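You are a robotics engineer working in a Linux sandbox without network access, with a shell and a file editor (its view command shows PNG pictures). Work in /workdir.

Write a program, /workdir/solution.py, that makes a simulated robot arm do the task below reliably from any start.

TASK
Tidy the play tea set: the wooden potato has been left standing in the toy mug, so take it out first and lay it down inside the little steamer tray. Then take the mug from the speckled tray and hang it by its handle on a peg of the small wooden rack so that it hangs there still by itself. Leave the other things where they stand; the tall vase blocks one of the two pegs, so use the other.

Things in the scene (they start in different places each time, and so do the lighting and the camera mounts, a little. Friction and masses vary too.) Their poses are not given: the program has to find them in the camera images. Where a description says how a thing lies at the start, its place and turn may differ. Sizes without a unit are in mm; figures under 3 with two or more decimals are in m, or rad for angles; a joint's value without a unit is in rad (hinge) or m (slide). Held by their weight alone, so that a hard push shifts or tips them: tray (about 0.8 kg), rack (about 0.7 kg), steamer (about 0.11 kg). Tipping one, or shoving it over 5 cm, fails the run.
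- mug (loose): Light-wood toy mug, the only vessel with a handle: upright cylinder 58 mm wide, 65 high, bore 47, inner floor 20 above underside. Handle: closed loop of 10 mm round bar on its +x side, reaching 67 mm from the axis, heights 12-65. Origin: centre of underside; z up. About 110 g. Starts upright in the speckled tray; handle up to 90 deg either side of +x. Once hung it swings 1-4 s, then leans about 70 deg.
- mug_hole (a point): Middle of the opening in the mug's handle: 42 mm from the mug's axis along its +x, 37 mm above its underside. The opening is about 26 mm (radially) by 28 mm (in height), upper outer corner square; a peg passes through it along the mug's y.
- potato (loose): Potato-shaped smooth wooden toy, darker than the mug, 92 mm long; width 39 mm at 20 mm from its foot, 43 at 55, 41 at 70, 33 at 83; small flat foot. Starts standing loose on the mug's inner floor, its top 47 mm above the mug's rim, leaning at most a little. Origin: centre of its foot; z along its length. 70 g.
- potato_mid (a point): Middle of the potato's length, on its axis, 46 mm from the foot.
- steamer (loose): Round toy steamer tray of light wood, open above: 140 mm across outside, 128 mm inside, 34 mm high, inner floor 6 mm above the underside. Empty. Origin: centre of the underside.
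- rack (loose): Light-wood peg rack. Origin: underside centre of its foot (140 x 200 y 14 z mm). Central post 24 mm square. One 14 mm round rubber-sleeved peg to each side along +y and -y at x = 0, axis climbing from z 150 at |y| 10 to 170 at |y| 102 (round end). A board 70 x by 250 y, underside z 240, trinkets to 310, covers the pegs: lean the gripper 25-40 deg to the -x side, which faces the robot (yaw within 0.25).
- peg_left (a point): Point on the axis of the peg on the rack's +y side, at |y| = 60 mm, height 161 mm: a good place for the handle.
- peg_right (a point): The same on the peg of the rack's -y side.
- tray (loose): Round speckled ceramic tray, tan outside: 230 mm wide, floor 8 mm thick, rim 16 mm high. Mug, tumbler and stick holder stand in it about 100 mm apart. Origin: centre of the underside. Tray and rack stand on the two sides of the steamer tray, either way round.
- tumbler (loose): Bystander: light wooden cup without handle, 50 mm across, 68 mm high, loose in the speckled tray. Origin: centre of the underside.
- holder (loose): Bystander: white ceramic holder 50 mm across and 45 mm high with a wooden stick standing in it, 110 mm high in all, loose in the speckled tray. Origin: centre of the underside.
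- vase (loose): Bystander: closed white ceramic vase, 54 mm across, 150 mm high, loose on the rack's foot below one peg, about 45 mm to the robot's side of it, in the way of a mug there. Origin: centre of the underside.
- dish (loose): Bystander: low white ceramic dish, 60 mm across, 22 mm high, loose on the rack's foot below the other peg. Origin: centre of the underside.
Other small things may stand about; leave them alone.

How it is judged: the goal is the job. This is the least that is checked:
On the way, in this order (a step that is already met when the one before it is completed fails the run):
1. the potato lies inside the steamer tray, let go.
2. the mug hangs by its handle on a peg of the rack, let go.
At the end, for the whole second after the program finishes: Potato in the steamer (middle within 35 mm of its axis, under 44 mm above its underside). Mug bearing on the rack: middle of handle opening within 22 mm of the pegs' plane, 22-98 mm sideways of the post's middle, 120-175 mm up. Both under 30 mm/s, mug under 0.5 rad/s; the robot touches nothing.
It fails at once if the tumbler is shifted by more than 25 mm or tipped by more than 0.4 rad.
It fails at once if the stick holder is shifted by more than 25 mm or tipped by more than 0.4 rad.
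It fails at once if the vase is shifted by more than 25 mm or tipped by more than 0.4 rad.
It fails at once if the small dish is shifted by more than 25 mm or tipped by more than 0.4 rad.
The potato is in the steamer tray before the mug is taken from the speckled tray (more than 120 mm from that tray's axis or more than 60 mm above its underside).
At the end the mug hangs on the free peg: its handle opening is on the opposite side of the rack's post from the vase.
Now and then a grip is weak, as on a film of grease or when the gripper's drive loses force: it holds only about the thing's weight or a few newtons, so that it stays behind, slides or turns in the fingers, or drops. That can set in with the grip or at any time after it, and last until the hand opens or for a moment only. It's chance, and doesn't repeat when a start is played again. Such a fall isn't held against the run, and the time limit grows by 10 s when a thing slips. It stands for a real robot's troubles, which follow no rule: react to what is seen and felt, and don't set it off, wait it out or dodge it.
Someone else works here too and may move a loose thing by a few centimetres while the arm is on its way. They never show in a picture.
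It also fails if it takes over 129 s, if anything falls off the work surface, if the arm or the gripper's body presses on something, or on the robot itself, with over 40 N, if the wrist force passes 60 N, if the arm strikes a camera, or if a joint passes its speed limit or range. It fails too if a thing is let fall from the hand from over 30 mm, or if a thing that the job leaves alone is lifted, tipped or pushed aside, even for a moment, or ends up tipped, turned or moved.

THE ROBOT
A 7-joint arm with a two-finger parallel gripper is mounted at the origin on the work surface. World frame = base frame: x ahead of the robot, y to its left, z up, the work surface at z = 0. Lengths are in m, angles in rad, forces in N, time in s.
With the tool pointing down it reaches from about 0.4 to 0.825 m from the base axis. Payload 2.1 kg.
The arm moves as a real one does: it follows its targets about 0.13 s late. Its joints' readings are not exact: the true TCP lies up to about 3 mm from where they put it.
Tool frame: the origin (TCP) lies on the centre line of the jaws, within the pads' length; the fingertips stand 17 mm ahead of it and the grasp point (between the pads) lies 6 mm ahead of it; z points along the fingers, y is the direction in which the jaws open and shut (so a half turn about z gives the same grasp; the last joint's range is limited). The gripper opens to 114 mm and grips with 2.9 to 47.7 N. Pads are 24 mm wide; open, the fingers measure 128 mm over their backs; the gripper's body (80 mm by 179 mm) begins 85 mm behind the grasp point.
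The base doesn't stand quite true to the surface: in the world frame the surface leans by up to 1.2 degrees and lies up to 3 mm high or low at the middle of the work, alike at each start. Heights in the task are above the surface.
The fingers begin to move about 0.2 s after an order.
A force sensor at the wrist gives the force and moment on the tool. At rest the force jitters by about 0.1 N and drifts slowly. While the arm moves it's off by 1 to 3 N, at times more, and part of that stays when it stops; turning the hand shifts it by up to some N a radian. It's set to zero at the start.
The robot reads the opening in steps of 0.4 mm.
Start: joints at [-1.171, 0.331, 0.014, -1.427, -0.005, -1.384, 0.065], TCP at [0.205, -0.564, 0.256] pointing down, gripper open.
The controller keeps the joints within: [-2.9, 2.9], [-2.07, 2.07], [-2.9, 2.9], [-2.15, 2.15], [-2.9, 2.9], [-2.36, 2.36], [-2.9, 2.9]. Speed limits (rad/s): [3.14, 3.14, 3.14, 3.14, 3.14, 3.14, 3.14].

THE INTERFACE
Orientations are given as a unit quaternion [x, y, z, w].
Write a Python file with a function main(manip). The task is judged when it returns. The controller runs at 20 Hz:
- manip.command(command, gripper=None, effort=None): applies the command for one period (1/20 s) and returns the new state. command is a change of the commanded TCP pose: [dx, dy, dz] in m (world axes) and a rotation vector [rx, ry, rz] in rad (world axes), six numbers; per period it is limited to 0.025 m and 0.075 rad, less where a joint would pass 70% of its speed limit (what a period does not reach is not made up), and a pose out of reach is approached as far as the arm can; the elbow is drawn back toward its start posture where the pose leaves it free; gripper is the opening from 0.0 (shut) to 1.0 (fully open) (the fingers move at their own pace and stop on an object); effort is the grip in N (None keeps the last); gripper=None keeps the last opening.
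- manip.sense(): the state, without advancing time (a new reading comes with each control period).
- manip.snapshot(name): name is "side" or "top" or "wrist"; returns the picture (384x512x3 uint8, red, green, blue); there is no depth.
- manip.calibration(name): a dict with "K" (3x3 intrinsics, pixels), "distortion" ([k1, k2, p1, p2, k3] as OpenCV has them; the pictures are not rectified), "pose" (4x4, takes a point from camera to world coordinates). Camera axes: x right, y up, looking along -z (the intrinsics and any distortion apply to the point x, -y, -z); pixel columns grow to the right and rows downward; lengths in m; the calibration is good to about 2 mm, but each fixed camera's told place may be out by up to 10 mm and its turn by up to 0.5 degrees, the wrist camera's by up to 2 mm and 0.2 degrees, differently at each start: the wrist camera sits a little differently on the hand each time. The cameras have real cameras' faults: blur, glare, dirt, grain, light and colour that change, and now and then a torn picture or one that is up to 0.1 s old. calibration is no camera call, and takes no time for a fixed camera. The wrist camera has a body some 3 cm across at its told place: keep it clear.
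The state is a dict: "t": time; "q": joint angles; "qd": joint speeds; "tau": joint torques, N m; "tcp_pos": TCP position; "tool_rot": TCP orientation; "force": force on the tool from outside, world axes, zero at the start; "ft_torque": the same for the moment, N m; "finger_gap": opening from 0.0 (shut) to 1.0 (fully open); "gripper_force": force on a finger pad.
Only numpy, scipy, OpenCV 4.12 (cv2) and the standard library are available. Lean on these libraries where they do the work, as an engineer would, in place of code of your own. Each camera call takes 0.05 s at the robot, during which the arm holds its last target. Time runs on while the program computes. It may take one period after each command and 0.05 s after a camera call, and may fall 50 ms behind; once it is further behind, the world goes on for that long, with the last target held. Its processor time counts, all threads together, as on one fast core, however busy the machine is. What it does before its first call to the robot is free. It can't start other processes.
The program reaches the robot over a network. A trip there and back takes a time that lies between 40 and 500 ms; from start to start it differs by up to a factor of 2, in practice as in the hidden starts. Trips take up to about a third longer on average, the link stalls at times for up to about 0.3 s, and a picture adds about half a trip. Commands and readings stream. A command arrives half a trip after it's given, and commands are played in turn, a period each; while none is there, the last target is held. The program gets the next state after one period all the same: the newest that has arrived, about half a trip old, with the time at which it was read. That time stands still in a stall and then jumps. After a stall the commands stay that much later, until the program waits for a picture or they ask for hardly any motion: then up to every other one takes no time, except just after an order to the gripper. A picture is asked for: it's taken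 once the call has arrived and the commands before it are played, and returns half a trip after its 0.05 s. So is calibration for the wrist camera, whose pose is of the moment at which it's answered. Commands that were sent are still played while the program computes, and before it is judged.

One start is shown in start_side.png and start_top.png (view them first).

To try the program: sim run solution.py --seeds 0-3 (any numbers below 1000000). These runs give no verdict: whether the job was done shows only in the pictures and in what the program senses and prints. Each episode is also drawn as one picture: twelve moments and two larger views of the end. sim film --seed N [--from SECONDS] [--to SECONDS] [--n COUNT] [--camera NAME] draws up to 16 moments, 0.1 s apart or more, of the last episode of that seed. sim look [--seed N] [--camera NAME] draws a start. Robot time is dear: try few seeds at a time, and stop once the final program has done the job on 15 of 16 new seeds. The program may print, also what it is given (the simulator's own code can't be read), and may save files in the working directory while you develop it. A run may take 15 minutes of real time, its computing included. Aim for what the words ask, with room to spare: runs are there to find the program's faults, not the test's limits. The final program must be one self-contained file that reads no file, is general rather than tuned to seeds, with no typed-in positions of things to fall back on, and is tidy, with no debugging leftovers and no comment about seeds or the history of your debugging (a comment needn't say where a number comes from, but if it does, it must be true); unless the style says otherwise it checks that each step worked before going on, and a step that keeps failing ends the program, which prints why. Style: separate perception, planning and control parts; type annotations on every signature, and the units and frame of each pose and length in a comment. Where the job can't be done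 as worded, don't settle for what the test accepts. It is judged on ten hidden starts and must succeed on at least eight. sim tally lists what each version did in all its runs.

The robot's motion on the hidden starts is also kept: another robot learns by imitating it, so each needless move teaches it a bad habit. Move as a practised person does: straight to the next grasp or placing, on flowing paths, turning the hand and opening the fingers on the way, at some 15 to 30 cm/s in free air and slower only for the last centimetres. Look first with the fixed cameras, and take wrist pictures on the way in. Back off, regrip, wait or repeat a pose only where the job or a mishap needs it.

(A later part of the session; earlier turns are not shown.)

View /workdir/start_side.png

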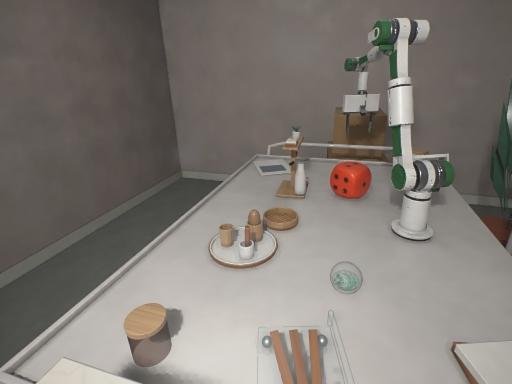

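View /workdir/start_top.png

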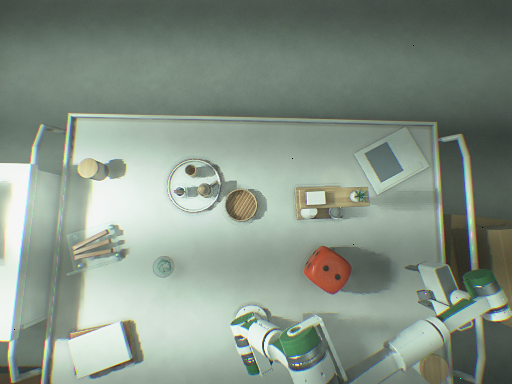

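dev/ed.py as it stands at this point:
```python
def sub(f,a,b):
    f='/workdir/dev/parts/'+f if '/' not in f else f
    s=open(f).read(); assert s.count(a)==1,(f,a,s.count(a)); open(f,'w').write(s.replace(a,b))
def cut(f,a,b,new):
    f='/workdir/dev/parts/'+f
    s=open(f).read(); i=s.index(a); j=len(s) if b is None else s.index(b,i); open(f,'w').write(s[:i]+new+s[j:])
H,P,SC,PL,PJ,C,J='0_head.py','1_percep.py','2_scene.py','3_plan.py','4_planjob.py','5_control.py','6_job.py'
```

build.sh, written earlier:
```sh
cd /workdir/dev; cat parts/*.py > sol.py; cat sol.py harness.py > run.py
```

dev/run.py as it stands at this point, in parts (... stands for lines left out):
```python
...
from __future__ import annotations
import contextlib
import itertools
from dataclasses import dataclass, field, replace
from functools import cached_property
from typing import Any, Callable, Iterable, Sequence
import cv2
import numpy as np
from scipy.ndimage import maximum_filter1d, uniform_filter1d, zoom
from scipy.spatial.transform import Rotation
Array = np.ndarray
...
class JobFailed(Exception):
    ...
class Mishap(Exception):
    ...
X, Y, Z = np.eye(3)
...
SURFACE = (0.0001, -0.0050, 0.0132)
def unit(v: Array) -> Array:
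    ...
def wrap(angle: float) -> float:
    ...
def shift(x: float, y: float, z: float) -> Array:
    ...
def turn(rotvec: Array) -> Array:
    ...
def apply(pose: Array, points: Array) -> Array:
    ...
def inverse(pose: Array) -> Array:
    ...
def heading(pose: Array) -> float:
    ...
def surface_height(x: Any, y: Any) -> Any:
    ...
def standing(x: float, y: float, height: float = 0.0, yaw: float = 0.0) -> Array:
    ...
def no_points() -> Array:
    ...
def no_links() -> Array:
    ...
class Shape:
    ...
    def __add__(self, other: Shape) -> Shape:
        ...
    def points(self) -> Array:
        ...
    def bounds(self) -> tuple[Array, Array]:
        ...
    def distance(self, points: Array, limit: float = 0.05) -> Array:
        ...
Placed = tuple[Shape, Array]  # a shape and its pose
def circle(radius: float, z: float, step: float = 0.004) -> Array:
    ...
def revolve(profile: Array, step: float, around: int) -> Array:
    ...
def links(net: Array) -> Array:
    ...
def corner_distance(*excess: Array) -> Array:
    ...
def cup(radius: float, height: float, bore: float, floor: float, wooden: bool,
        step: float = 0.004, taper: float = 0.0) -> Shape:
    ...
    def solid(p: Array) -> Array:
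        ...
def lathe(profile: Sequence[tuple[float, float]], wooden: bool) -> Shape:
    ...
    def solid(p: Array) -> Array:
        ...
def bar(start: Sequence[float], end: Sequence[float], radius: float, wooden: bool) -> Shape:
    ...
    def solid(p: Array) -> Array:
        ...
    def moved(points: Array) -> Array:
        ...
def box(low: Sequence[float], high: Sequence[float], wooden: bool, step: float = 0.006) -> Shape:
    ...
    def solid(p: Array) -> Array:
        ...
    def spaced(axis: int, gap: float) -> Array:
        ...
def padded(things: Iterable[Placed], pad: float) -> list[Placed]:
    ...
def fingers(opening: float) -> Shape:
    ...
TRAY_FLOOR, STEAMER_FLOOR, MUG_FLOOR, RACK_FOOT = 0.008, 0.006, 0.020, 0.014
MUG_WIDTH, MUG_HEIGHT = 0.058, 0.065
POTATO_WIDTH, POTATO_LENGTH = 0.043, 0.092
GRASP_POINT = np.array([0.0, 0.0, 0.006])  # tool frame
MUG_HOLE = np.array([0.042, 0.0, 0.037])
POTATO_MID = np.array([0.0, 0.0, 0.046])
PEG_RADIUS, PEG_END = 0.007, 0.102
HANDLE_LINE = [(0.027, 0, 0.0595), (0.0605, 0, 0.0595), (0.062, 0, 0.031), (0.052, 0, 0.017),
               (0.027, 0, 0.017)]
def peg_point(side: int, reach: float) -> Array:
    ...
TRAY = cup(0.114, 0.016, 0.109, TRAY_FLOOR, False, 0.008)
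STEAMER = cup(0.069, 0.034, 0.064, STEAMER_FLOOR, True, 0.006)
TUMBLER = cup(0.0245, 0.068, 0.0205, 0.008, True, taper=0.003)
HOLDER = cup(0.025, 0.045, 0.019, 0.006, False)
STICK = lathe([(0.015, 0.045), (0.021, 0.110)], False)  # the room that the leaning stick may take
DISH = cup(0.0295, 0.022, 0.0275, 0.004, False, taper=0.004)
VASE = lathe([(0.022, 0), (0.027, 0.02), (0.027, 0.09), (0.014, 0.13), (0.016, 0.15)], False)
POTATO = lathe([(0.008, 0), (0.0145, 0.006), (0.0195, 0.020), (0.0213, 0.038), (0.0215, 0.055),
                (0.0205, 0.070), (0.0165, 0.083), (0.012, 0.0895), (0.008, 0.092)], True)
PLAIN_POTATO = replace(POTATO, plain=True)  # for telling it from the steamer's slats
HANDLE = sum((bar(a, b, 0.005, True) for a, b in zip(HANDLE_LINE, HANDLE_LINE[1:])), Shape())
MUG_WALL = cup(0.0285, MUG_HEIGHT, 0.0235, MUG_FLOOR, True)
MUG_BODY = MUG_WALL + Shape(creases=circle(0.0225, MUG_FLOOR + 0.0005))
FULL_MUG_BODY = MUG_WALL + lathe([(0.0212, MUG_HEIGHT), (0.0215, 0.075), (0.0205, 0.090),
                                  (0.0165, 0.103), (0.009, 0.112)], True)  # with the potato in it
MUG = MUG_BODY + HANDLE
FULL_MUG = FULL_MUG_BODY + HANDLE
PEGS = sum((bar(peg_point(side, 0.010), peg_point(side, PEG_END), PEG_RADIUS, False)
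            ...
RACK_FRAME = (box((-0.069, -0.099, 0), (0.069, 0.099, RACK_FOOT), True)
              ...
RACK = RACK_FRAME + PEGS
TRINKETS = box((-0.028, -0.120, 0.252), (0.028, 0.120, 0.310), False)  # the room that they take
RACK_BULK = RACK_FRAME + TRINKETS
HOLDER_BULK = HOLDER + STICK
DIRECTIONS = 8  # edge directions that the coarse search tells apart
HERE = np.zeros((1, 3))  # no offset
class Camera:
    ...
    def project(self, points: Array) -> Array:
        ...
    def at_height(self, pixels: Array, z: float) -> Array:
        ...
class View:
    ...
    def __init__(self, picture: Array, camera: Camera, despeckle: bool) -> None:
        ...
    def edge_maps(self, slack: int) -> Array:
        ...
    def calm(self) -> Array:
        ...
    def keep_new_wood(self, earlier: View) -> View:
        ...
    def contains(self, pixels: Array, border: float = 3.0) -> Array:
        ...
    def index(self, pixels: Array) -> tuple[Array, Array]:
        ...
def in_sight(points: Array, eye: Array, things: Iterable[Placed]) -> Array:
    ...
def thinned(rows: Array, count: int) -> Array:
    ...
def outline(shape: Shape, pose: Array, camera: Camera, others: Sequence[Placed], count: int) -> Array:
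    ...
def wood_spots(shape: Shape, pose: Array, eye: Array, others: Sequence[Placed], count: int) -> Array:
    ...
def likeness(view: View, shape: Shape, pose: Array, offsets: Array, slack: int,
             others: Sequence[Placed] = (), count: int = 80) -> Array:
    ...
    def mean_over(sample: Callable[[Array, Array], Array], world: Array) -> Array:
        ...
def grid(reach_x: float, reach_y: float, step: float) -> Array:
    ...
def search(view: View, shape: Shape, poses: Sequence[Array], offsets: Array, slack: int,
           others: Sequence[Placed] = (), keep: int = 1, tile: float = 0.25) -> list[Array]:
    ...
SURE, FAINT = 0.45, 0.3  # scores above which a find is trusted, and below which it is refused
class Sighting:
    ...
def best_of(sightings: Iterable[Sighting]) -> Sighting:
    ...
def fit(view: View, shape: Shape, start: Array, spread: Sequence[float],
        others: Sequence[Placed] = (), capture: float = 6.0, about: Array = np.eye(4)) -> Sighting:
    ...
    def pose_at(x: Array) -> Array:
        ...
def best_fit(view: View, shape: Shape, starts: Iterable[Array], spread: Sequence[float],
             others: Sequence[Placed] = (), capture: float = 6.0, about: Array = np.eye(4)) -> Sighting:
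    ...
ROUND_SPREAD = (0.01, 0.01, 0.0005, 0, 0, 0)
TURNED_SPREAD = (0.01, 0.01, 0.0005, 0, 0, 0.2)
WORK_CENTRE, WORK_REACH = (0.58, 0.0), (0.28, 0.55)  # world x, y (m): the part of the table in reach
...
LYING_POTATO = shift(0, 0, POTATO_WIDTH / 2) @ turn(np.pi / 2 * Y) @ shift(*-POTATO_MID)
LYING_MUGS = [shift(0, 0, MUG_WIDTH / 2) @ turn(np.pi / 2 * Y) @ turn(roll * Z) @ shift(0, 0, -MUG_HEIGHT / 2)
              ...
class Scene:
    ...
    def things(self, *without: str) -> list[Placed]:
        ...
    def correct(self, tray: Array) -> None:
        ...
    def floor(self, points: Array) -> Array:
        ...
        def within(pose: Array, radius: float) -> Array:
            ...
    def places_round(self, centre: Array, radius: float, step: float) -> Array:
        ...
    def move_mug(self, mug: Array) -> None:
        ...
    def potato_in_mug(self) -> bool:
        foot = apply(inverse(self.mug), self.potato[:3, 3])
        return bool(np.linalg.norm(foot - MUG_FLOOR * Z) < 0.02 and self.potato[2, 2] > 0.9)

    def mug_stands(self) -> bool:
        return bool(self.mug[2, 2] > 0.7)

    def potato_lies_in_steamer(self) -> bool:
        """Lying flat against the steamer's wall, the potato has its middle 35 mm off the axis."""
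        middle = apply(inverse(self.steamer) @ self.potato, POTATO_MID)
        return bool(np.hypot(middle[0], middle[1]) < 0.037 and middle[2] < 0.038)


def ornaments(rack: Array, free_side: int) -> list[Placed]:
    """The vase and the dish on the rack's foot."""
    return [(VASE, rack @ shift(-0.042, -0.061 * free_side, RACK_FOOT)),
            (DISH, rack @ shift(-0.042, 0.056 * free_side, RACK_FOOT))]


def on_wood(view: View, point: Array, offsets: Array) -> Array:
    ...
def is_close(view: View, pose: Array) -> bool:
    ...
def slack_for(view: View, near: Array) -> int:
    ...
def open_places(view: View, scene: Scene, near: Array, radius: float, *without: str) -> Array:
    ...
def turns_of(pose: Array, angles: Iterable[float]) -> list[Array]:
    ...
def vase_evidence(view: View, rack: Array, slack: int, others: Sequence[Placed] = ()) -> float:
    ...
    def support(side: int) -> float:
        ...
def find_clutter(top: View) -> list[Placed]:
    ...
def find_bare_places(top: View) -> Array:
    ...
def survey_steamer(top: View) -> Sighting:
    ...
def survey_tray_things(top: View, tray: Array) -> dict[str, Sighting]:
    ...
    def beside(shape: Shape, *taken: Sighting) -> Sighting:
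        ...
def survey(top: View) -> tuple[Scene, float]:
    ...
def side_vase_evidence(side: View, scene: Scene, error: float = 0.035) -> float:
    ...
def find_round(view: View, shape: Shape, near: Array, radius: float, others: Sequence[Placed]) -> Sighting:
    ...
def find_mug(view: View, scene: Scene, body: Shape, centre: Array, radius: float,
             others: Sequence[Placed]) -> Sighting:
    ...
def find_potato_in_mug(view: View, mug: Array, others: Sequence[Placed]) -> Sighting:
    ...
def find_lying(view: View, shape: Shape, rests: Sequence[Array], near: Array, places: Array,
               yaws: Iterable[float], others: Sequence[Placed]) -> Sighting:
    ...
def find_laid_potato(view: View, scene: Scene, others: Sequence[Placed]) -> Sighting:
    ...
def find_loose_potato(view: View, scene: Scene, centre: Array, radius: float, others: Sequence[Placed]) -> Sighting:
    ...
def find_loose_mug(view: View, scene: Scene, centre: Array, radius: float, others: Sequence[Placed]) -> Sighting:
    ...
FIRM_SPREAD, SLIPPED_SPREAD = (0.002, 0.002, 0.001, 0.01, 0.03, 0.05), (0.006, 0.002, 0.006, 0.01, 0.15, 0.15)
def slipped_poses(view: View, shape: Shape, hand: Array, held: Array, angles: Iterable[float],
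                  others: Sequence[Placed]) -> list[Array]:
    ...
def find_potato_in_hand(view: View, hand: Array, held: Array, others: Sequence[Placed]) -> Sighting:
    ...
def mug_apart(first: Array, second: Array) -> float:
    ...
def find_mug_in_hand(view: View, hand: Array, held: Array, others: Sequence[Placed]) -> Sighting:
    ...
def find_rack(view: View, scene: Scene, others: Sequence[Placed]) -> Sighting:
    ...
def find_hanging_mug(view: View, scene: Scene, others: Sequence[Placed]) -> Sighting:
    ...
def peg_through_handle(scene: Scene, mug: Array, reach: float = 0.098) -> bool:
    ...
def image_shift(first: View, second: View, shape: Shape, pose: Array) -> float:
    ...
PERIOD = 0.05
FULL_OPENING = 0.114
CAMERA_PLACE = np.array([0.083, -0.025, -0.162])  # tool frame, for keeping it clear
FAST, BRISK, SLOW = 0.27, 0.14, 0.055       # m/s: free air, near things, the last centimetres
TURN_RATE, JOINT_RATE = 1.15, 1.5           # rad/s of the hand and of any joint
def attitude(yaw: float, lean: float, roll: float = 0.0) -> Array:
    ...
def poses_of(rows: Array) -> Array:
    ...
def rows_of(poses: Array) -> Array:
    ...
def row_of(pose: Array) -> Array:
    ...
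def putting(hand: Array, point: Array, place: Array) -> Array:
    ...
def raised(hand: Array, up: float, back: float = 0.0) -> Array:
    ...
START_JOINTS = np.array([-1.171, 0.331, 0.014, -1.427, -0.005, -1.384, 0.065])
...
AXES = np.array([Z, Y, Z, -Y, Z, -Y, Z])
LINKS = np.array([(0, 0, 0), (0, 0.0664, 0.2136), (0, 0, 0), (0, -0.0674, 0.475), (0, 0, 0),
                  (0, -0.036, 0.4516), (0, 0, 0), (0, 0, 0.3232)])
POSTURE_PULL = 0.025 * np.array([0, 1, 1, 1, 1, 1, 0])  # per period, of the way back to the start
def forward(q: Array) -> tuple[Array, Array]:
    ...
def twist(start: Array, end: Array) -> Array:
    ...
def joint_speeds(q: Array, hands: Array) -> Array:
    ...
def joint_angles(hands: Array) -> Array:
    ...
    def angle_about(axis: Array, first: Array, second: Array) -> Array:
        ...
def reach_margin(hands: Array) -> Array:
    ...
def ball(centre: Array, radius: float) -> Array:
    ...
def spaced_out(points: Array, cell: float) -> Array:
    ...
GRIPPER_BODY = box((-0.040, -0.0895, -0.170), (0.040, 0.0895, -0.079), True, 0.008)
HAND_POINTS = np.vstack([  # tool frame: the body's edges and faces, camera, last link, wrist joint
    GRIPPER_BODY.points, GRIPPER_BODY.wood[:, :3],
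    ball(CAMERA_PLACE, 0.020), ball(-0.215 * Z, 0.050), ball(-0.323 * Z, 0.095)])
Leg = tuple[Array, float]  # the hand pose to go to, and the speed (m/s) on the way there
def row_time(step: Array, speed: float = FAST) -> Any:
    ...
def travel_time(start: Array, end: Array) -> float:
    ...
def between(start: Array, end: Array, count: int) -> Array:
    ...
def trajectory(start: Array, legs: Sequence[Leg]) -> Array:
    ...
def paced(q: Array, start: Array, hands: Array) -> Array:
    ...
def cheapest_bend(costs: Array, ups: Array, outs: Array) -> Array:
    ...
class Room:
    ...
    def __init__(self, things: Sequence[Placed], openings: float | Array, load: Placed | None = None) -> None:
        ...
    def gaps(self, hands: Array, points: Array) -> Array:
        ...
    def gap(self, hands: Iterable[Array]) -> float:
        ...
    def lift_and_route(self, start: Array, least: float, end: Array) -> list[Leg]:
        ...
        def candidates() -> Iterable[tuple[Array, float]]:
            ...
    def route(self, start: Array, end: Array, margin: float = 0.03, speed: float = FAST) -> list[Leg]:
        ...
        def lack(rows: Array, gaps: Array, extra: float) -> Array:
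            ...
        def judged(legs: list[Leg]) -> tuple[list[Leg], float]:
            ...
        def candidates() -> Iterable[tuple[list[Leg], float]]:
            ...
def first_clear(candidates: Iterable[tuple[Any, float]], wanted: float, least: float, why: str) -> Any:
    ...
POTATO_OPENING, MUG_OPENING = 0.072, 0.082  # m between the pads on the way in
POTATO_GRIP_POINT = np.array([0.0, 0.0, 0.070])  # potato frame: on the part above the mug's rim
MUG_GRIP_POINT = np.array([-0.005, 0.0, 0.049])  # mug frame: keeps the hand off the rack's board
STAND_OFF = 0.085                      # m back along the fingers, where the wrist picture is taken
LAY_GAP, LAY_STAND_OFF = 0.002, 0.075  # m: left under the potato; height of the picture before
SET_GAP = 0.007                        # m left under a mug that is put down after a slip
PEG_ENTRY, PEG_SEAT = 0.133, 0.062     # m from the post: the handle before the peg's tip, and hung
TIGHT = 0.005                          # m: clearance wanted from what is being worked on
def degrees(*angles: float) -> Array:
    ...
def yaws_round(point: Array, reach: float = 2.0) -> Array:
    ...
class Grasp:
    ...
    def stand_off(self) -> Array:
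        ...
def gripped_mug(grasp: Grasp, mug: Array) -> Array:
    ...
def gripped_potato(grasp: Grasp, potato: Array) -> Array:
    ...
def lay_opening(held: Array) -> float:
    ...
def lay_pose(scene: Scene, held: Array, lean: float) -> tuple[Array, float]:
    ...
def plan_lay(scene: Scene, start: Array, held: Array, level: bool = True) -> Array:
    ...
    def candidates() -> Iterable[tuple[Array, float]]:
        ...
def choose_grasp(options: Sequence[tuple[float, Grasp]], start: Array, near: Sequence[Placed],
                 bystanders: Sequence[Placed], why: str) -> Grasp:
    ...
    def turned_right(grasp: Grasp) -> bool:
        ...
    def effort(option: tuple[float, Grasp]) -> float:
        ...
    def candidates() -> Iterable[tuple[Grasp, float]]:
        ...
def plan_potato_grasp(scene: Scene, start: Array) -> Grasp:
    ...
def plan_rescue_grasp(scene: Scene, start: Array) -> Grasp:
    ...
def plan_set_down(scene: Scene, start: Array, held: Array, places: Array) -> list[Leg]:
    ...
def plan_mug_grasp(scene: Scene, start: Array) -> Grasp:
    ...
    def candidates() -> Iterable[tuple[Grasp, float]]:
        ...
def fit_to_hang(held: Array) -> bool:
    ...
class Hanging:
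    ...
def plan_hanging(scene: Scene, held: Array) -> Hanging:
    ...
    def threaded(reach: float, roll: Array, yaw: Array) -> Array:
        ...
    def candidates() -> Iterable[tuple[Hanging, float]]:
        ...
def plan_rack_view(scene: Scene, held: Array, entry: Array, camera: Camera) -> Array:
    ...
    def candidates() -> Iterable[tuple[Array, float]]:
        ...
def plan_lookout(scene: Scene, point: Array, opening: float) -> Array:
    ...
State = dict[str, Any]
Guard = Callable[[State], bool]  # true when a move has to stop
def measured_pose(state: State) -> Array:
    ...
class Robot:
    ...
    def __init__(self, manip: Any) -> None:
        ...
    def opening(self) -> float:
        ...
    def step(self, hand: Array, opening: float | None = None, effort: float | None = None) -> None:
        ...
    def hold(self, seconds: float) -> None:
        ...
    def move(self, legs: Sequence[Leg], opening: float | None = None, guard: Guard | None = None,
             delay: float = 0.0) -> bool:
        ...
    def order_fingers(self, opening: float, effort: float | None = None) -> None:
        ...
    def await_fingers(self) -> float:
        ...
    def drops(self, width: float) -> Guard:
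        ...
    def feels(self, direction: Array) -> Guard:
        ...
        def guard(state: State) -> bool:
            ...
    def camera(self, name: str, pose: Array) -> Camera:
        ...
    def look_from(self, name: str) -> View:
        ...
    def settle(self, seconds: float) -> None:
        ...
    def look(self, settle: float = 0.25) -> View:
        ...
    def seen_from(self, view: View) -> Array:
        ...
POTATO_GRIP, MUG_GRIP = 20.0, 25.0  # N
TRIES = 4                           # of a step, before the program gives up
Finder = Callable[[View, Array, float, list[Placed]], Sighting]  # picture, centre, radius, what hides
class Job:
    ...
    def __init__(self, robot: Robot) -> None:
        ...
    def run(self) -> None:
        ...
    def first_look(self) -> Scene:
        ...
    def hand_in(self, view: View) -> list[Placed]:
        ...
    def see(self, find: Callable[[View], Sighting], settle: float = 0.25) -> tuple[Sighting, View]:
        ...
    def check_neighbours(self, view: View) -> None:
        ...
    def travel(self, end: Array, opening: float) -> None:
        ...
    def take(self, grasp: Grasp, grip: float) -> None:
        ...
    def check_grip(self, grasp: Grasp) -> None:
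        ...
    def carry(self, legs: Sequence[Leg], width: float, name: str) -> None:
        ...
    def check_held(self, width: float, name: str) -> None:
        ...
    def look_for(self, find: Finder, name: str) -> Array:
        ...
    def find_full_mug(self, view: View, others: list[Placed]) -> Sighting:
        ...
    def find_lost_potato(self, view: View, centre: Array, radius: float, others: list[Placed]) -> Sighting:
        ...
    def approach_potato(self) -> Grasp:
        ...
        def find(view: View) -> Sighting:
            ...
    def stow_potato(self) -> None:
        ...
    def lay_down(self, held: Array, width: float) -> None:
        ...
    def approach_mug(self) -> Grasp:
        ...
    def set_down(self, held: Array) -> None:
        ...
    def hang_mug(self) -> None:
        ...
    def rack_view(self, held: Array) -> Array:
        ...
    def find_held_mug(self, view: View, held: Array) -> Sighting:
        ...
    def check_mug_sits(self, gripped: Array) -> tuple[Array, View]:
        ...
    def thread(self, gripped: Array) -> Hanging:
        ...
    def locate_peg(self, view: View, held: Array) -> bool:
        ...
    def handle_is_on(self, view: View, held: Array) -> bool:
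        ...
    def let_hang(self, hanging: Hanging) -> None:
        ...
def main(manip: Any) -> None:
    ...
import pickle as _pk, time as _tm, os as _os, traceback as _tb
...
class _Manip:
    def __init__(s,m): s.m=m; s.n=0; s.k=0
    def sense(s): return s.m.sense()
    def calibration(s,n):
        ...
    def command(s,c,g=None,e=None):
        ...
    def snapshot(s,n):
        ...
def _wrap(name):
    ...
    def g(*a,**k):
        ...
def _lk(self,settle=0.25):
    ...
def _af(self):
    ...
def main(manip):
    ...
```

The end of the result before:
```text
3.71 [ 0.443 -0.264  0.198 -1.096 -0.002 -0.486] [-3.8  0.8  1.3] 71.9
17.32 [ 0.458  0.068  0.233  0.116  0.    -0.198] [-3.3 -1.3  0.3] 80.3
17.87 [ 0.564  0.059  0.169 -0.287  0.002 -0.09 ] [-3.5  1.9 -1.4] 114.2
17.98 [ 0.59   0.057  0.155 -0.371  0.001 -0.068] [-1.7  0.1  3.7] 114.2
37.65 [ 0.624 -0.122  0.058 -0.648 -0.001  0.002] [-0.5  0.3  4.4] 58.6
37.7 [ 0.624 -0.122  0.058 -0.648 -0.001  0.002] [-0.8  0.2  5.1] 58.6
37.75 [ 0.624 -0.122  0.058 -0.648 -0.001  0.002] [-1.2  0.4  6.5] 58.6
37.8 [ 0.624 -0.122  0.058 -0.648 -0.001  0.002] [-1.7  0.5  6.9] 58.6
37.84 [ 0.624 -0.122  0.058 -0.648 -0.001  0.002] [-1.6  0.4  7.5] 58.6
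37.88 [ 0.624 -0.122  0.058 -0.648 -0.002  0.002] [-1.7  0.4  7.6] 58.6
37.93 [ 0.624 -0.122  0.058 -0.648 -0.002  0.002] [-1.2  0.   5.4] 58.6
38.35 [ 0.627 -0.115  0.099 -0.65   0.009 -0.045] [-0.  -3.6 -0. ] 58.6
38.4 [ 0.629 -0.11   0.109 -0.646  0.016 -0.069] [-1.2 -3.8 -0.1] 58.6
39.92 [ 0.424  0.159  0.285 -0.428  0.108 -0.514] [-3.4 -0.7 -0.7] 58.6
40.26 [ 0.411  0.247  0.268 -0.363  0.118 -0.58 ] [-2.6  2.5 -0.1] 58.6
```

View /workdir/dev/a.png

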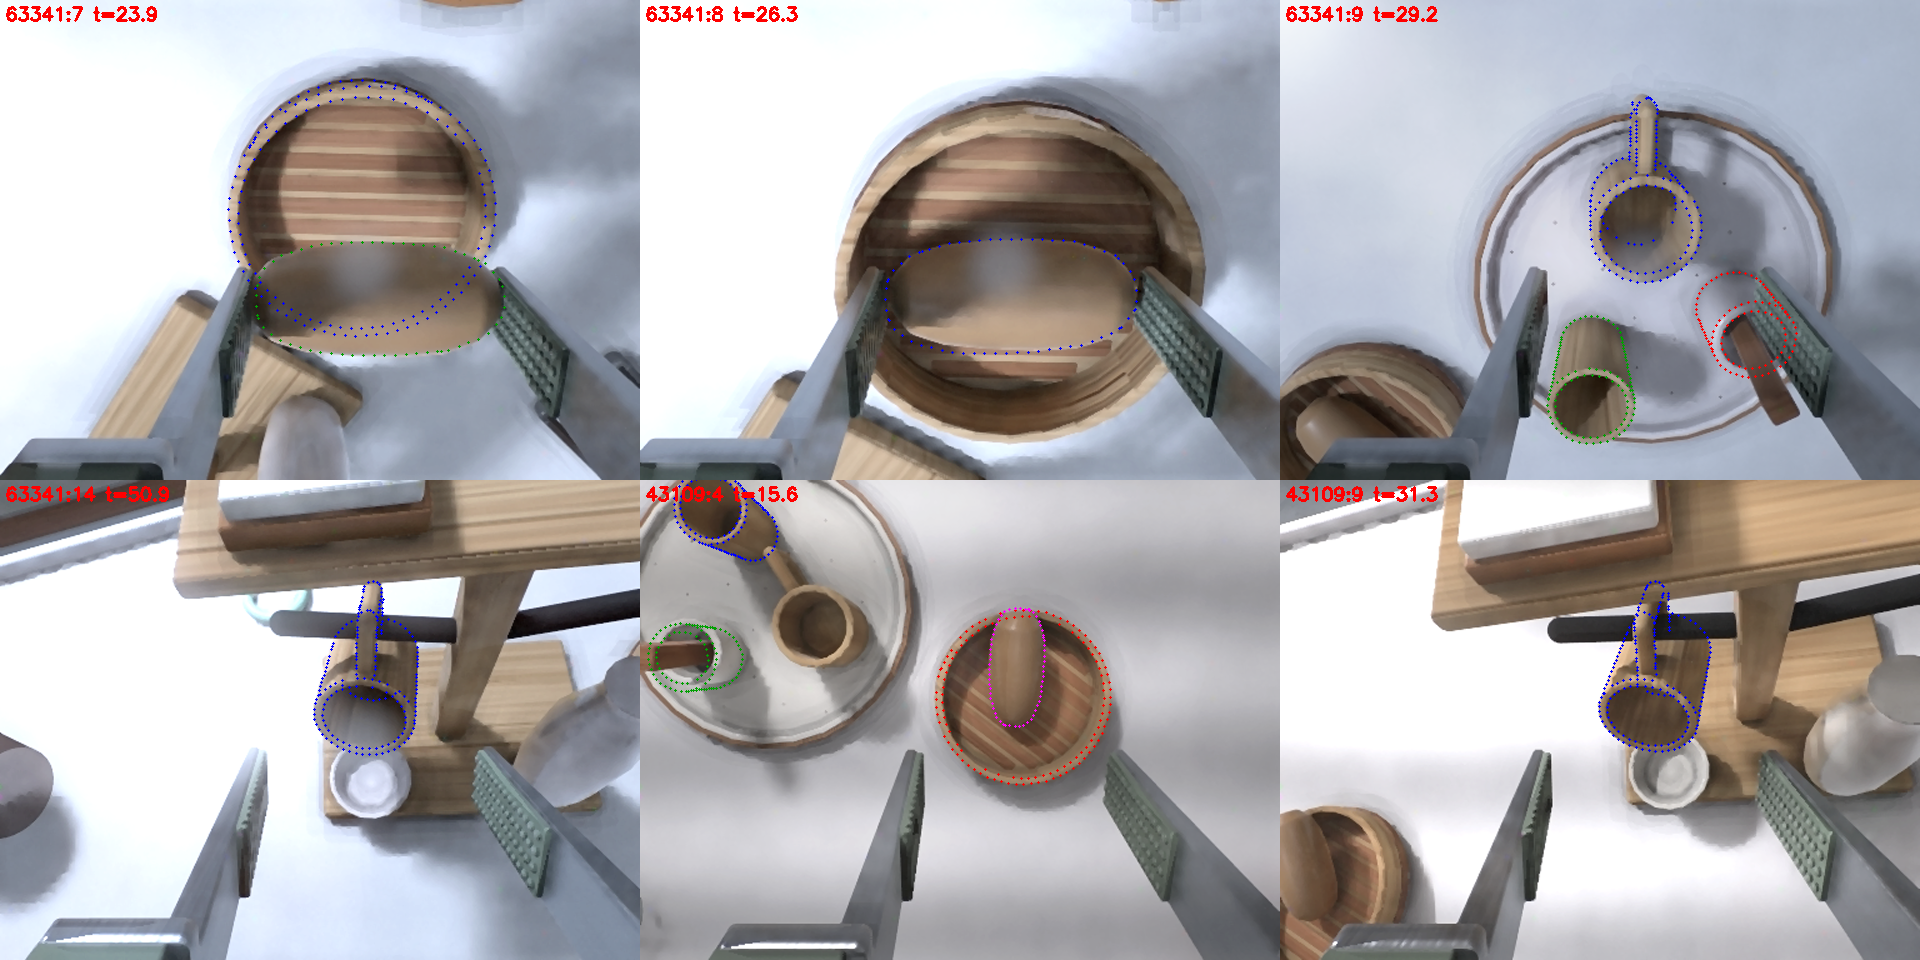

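```bash
cd /workdir/dev; python3 - <<'E'
from ed import *
cut(SC,"    def potato_lies_in_steamer","def ornaments",'''    def potato_lies_in_steamer(self) -> bool:
        """Whether the potato is flat on the steamer's floor, with no end propped on the rim."""
        points = apply(inverse(self.steamer) @ self.potato, POTATO.points)
        return bool(np.linalg.norm(points[:, :2], axis=1).max() < 0.068 and points[:, 2].max() < 0.062)


''')
E
sh build.sh; cd ..; echo "[(2,38,8,'open')]" > dev/fault.txt; sim run dev/run.py --seeds 17; echo "[(2,30,2,'open')]" > dev/fault.txt; sim run dev/run.py --seeds 18;  sim tally | tail -2
```

```text
seed 17: ran (93.41 s, 11.82 s of it while the program computed)
  peaks (forces smoothed over 0.04 s; joint_speed as a share of its limit): {'wrist_N': 5.57, 'joint_speed': 0.55}
  printed:
      survey 0.65 side 1 steamer=[425.  31.]/0.00 mug=[ 587. -168.]/0.20 rack=[569. 220.]/-0.07 cpu=1.23
        0.0 vase_evidence -0.13
        0.0 side_vase_evidence -0.35
        5.2 roundTRAY #2 s=0.70 p=[ 539 -183   -6] h=0.00
        5.2 mugFULL_MUG_BODY #2 s=0.58 p=[ 600 -175    3] h=0.25
        5.2 potato_in_mug #2 s=0.54 p=[ 600 -175   23] h=0.25
            lay [-62.   0.  40.] cpu=0.01
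            grip 41.9 19.7 off [0.2 0.1 0.3]
       11.7 roundSTEAMER #3 s=0.64 p=[436  27  -2] h=0.00
       11.7 potato_in_hand s=0.55 apart=2.6 z=[ 0.71 -0.   -0.7 ] cpu=0.0
            lay [-62.   0.  40.] cpu=0.02
       14.7 laid_potato #4 s=0.47 p=[418  58  27] h=1.61 z=[ 0.58 -0.82 -0.01]
       17.8 loose_mug #5 s=0.59 p=[ 600 -176    3] h=0.26
            hang [ -8. -25.] cpu=0.04
            grip 58.6 25.0 off [-0.8  0.2 -0.5]
       FAULT open
       23.9 mug_in_hand s=0.23 apart=28.8 z=[ 0.52 -0.02 -0.85] cpu=0.8
       23.9 mug_in_hand s=0.23 apart=28.8 z=[ 0.51 -0.03 -0.86] cpu=0.7
    Try 1 to hang the mug: the mug slipped out of the fingers.
       23.9 loose_mug #8 s=0.23 p=[321 297  31] h=2.32 z=[-0.73 -0.68 -0.01] cpu=2.9
       31.8 roundSTEAMER #9 s=0.72 p=[434  29  -2] h=0.00
       31.8 loose_mug #9 s=0.62 p=[388 233  30] h=2.10 z=[ 0.86  0.5  -0.01] cpu=5.3
       37.0 loose_mug #10 s=0.71 p=[387 232  30] h=2.10 z=[ 0.86  0.5  -0.01] cpu=3.3
            grip 57.5 24.6 off [-0.1  0.7  0.2]
       46.9 loose_mug #11 s=0.70 p=[378 472  33] h=0.88 z=[ 0.77 -0.64 -0.01] cpu=2.4
            grip 57.1 24.9 off [0.3 0.2 0.1]
       55.3 loose_mug #12 s=0.70 p=[349 385  32] h=0.77 z=[ 0.69 -0.72 -0.  ] cpu=2.1
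            grip 57.1 24.7 off [0.3 0.1 0.2]
       60.2 plan_set_down cpu=0.16
    Try 2 to hang the mug: the mug can't be grasped so as to hang it.
       66.3 loose_mug #13 s=0.65 p=[436 359   3] h=0.20
            hang [ -8. -25.] cpu=0.03
            grip 58.6 25.0 off [-0.1 -0.2  0.2]
       72.1 mug_in_hand s=0.62 apart=1.8 z=[ 0.  0. -1.] cpu=0.1
       72.1 rack #14 s=0.59 p=[578 220   0] h=-0.06
       72.1 vase_evidence 0.16
    The vase blocks this peg after all; going to the other.
            hang [  8. -36.] cpu=0.02
       76.9 mug_in_hand s=0.66 apart=2.0 z=[ 0.01  0.   -1.  ] cpu=0.1
       76.9 rack #15 s=0.50 p=[577 219   0] h=-0.07
       76.9 vase_evidence -0.26
    The vase blocks this peg after all; going to the other.
            hang [ -8. -25.] cpu=0.03
       81.7 mug_in_hand s=0.62 apart=1.8 z=[ 0.  0. -1.] cpu=0.1
       81.7 rack #16 s=0.58 p=[577 220   1] h=-0.06
       81.7 vase_evidence 0.16
    The vase blocks this peg after all; going to the other.
            hang [  8. -36.] cpu=0.02
       86.6 mug_in_hand s=0.65 apart=2.0 z=[ 0.01  0.   -1.  ] cpu=0.1
       86.6 rack #17 s=0.48 p=[577 219   1] h=-0.07
       86.6 vase_evidence -0.21
    The vase blocks this peg after all; going to the other.
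            hang [ -8. -25.] cpu=0.04
    Stopped: the handle can't be brought onto the peg.
    log 51094
seed 17 drawn, picture: /workdir/pics/film_27_17.png
1 run
seed 18: ran (50.64 s, 8.22 s of it while the program computed)
  peaks (forces smoothed over 0.04 s; joint_speed as a share of its limit): {'wrist_N': 3.05, 'joint_speed': 0.44}; upsets: ['steamer was moved 35 mm at 10.9 s']
  printed:
      survey 0.54 side 1 steamer=[ 416. -106.]/0.00 mug=[508. 162.]/0.58 rack=[ 564. -242.]/-0.21 cpu=0.82
        0.0 vase_evidence 0.27
        5.1 roundTRAY #1 s=0.69 p=[535 116  -1] h=0.00
        5.1 mugFULL_MUG_BODY #1 s=0.63 p=[502 164   7] h=0.60
        5.1 potato_in_mug #1 s=0.66 p=[502 164  27] h=0.60
            lay [-94.   0.  35.] cpu=0.16
            grip 41.5 20.0 off [-0.1 -0.1  0. ]
       11.3 roundSTEAMER #2 s=0.54 p=[448 -91  -3] h=0.00
       11.3 potato_in_hand s=0.32 apart=2.5 z=[ 0.7  -0.   -0.71] cpu=0.3
            lay [69.  0. 25.] cpu=0.37
       16.1 roundSTEAMER #3 s=0.65 p=[444 -92  -3] h=0.00
       16.1 potato_in_hand s=0.37 apart=0.5 z=[ 0.7  -0.01 -0.71] cpu=0.3
            lay [69.  0. 25.] cpu=0.16
       19.4 laid_potato #4 s=0.53 p=[ 426 -139   21] h=1.41 z=[0.35 0.94 0.05]
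       22.0 loose_mug #5 s=0.60 p=[502 161   8] h=0.60 cpu=0.3
            hang [  8. -25.] cpu=0.02
            grip 58.6 25.0 off [0.  0.  0.2]
       FAULT open
       27.7 mug_in_hand s=0.22 apart=52.1 z=[ 0.69  0.   -0.72] cpu=0.8
       27.7 mug_in_hand s=0.21 apart=41.8 z=[ 0.46  0.01 -0.89] cpu=0.9
    Try 1 to hang the mug: the mug slipped out of the fingers.
       27.7 loose_mug #8 s=0.30 p=[ 513 -122   -4] h=1.65 cpu=1.9
       34.3 roundSTEAMER #9 s=0.58 p=[446 -90  -3] h=0.00
       34.3 loose_mug #9 s=0.49 p=[ 472 -102    2] h=-0.24 cpu=0.5
       36.7 loose_mug #10 s=0.30 p=[ 483 -101    2] h=-0.14 cpu=1.6
       36.7 loose_mug #11 s=0.28 p=[480 -98   2] h=-0.17 cpu=1.7
    Try 2 to hang the mug: the mug is not where it was.
       36.7 loose_mug #12 s=0.46 p=[ 496 -100    2] h=-0.15
       42.9 roundSTEAMER #13 s=0.61 p=[445 -90  -3] h=0.00
       42.9 loose_mug #13 s=0.52 p=[ 475 -102    2] h=-0.06
       45.3 loose_mug #14 s=0.29 p=[486 -74  30] h=2.94 z=[-0.21 -0.98  0.02] cpu=1.4
       45.3 loose_mug #15 s=0.32 p=[486 -74  30] h=2.91 z=[-0.23 -0.97  0.02] cpu=1.7
    Stopped: no room to grasp the mug.
    log 98879
seed 18 drawn, picture: /workdir/pics/film_28_18.png
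1 run
version 12, dev/run.py: 2 runs, on seeds 17-18; peak wrist force 6 N, highest fall 81 mm, largest shift of a thing to be left alone 26 mm
The program as it stands hasn't run.
```

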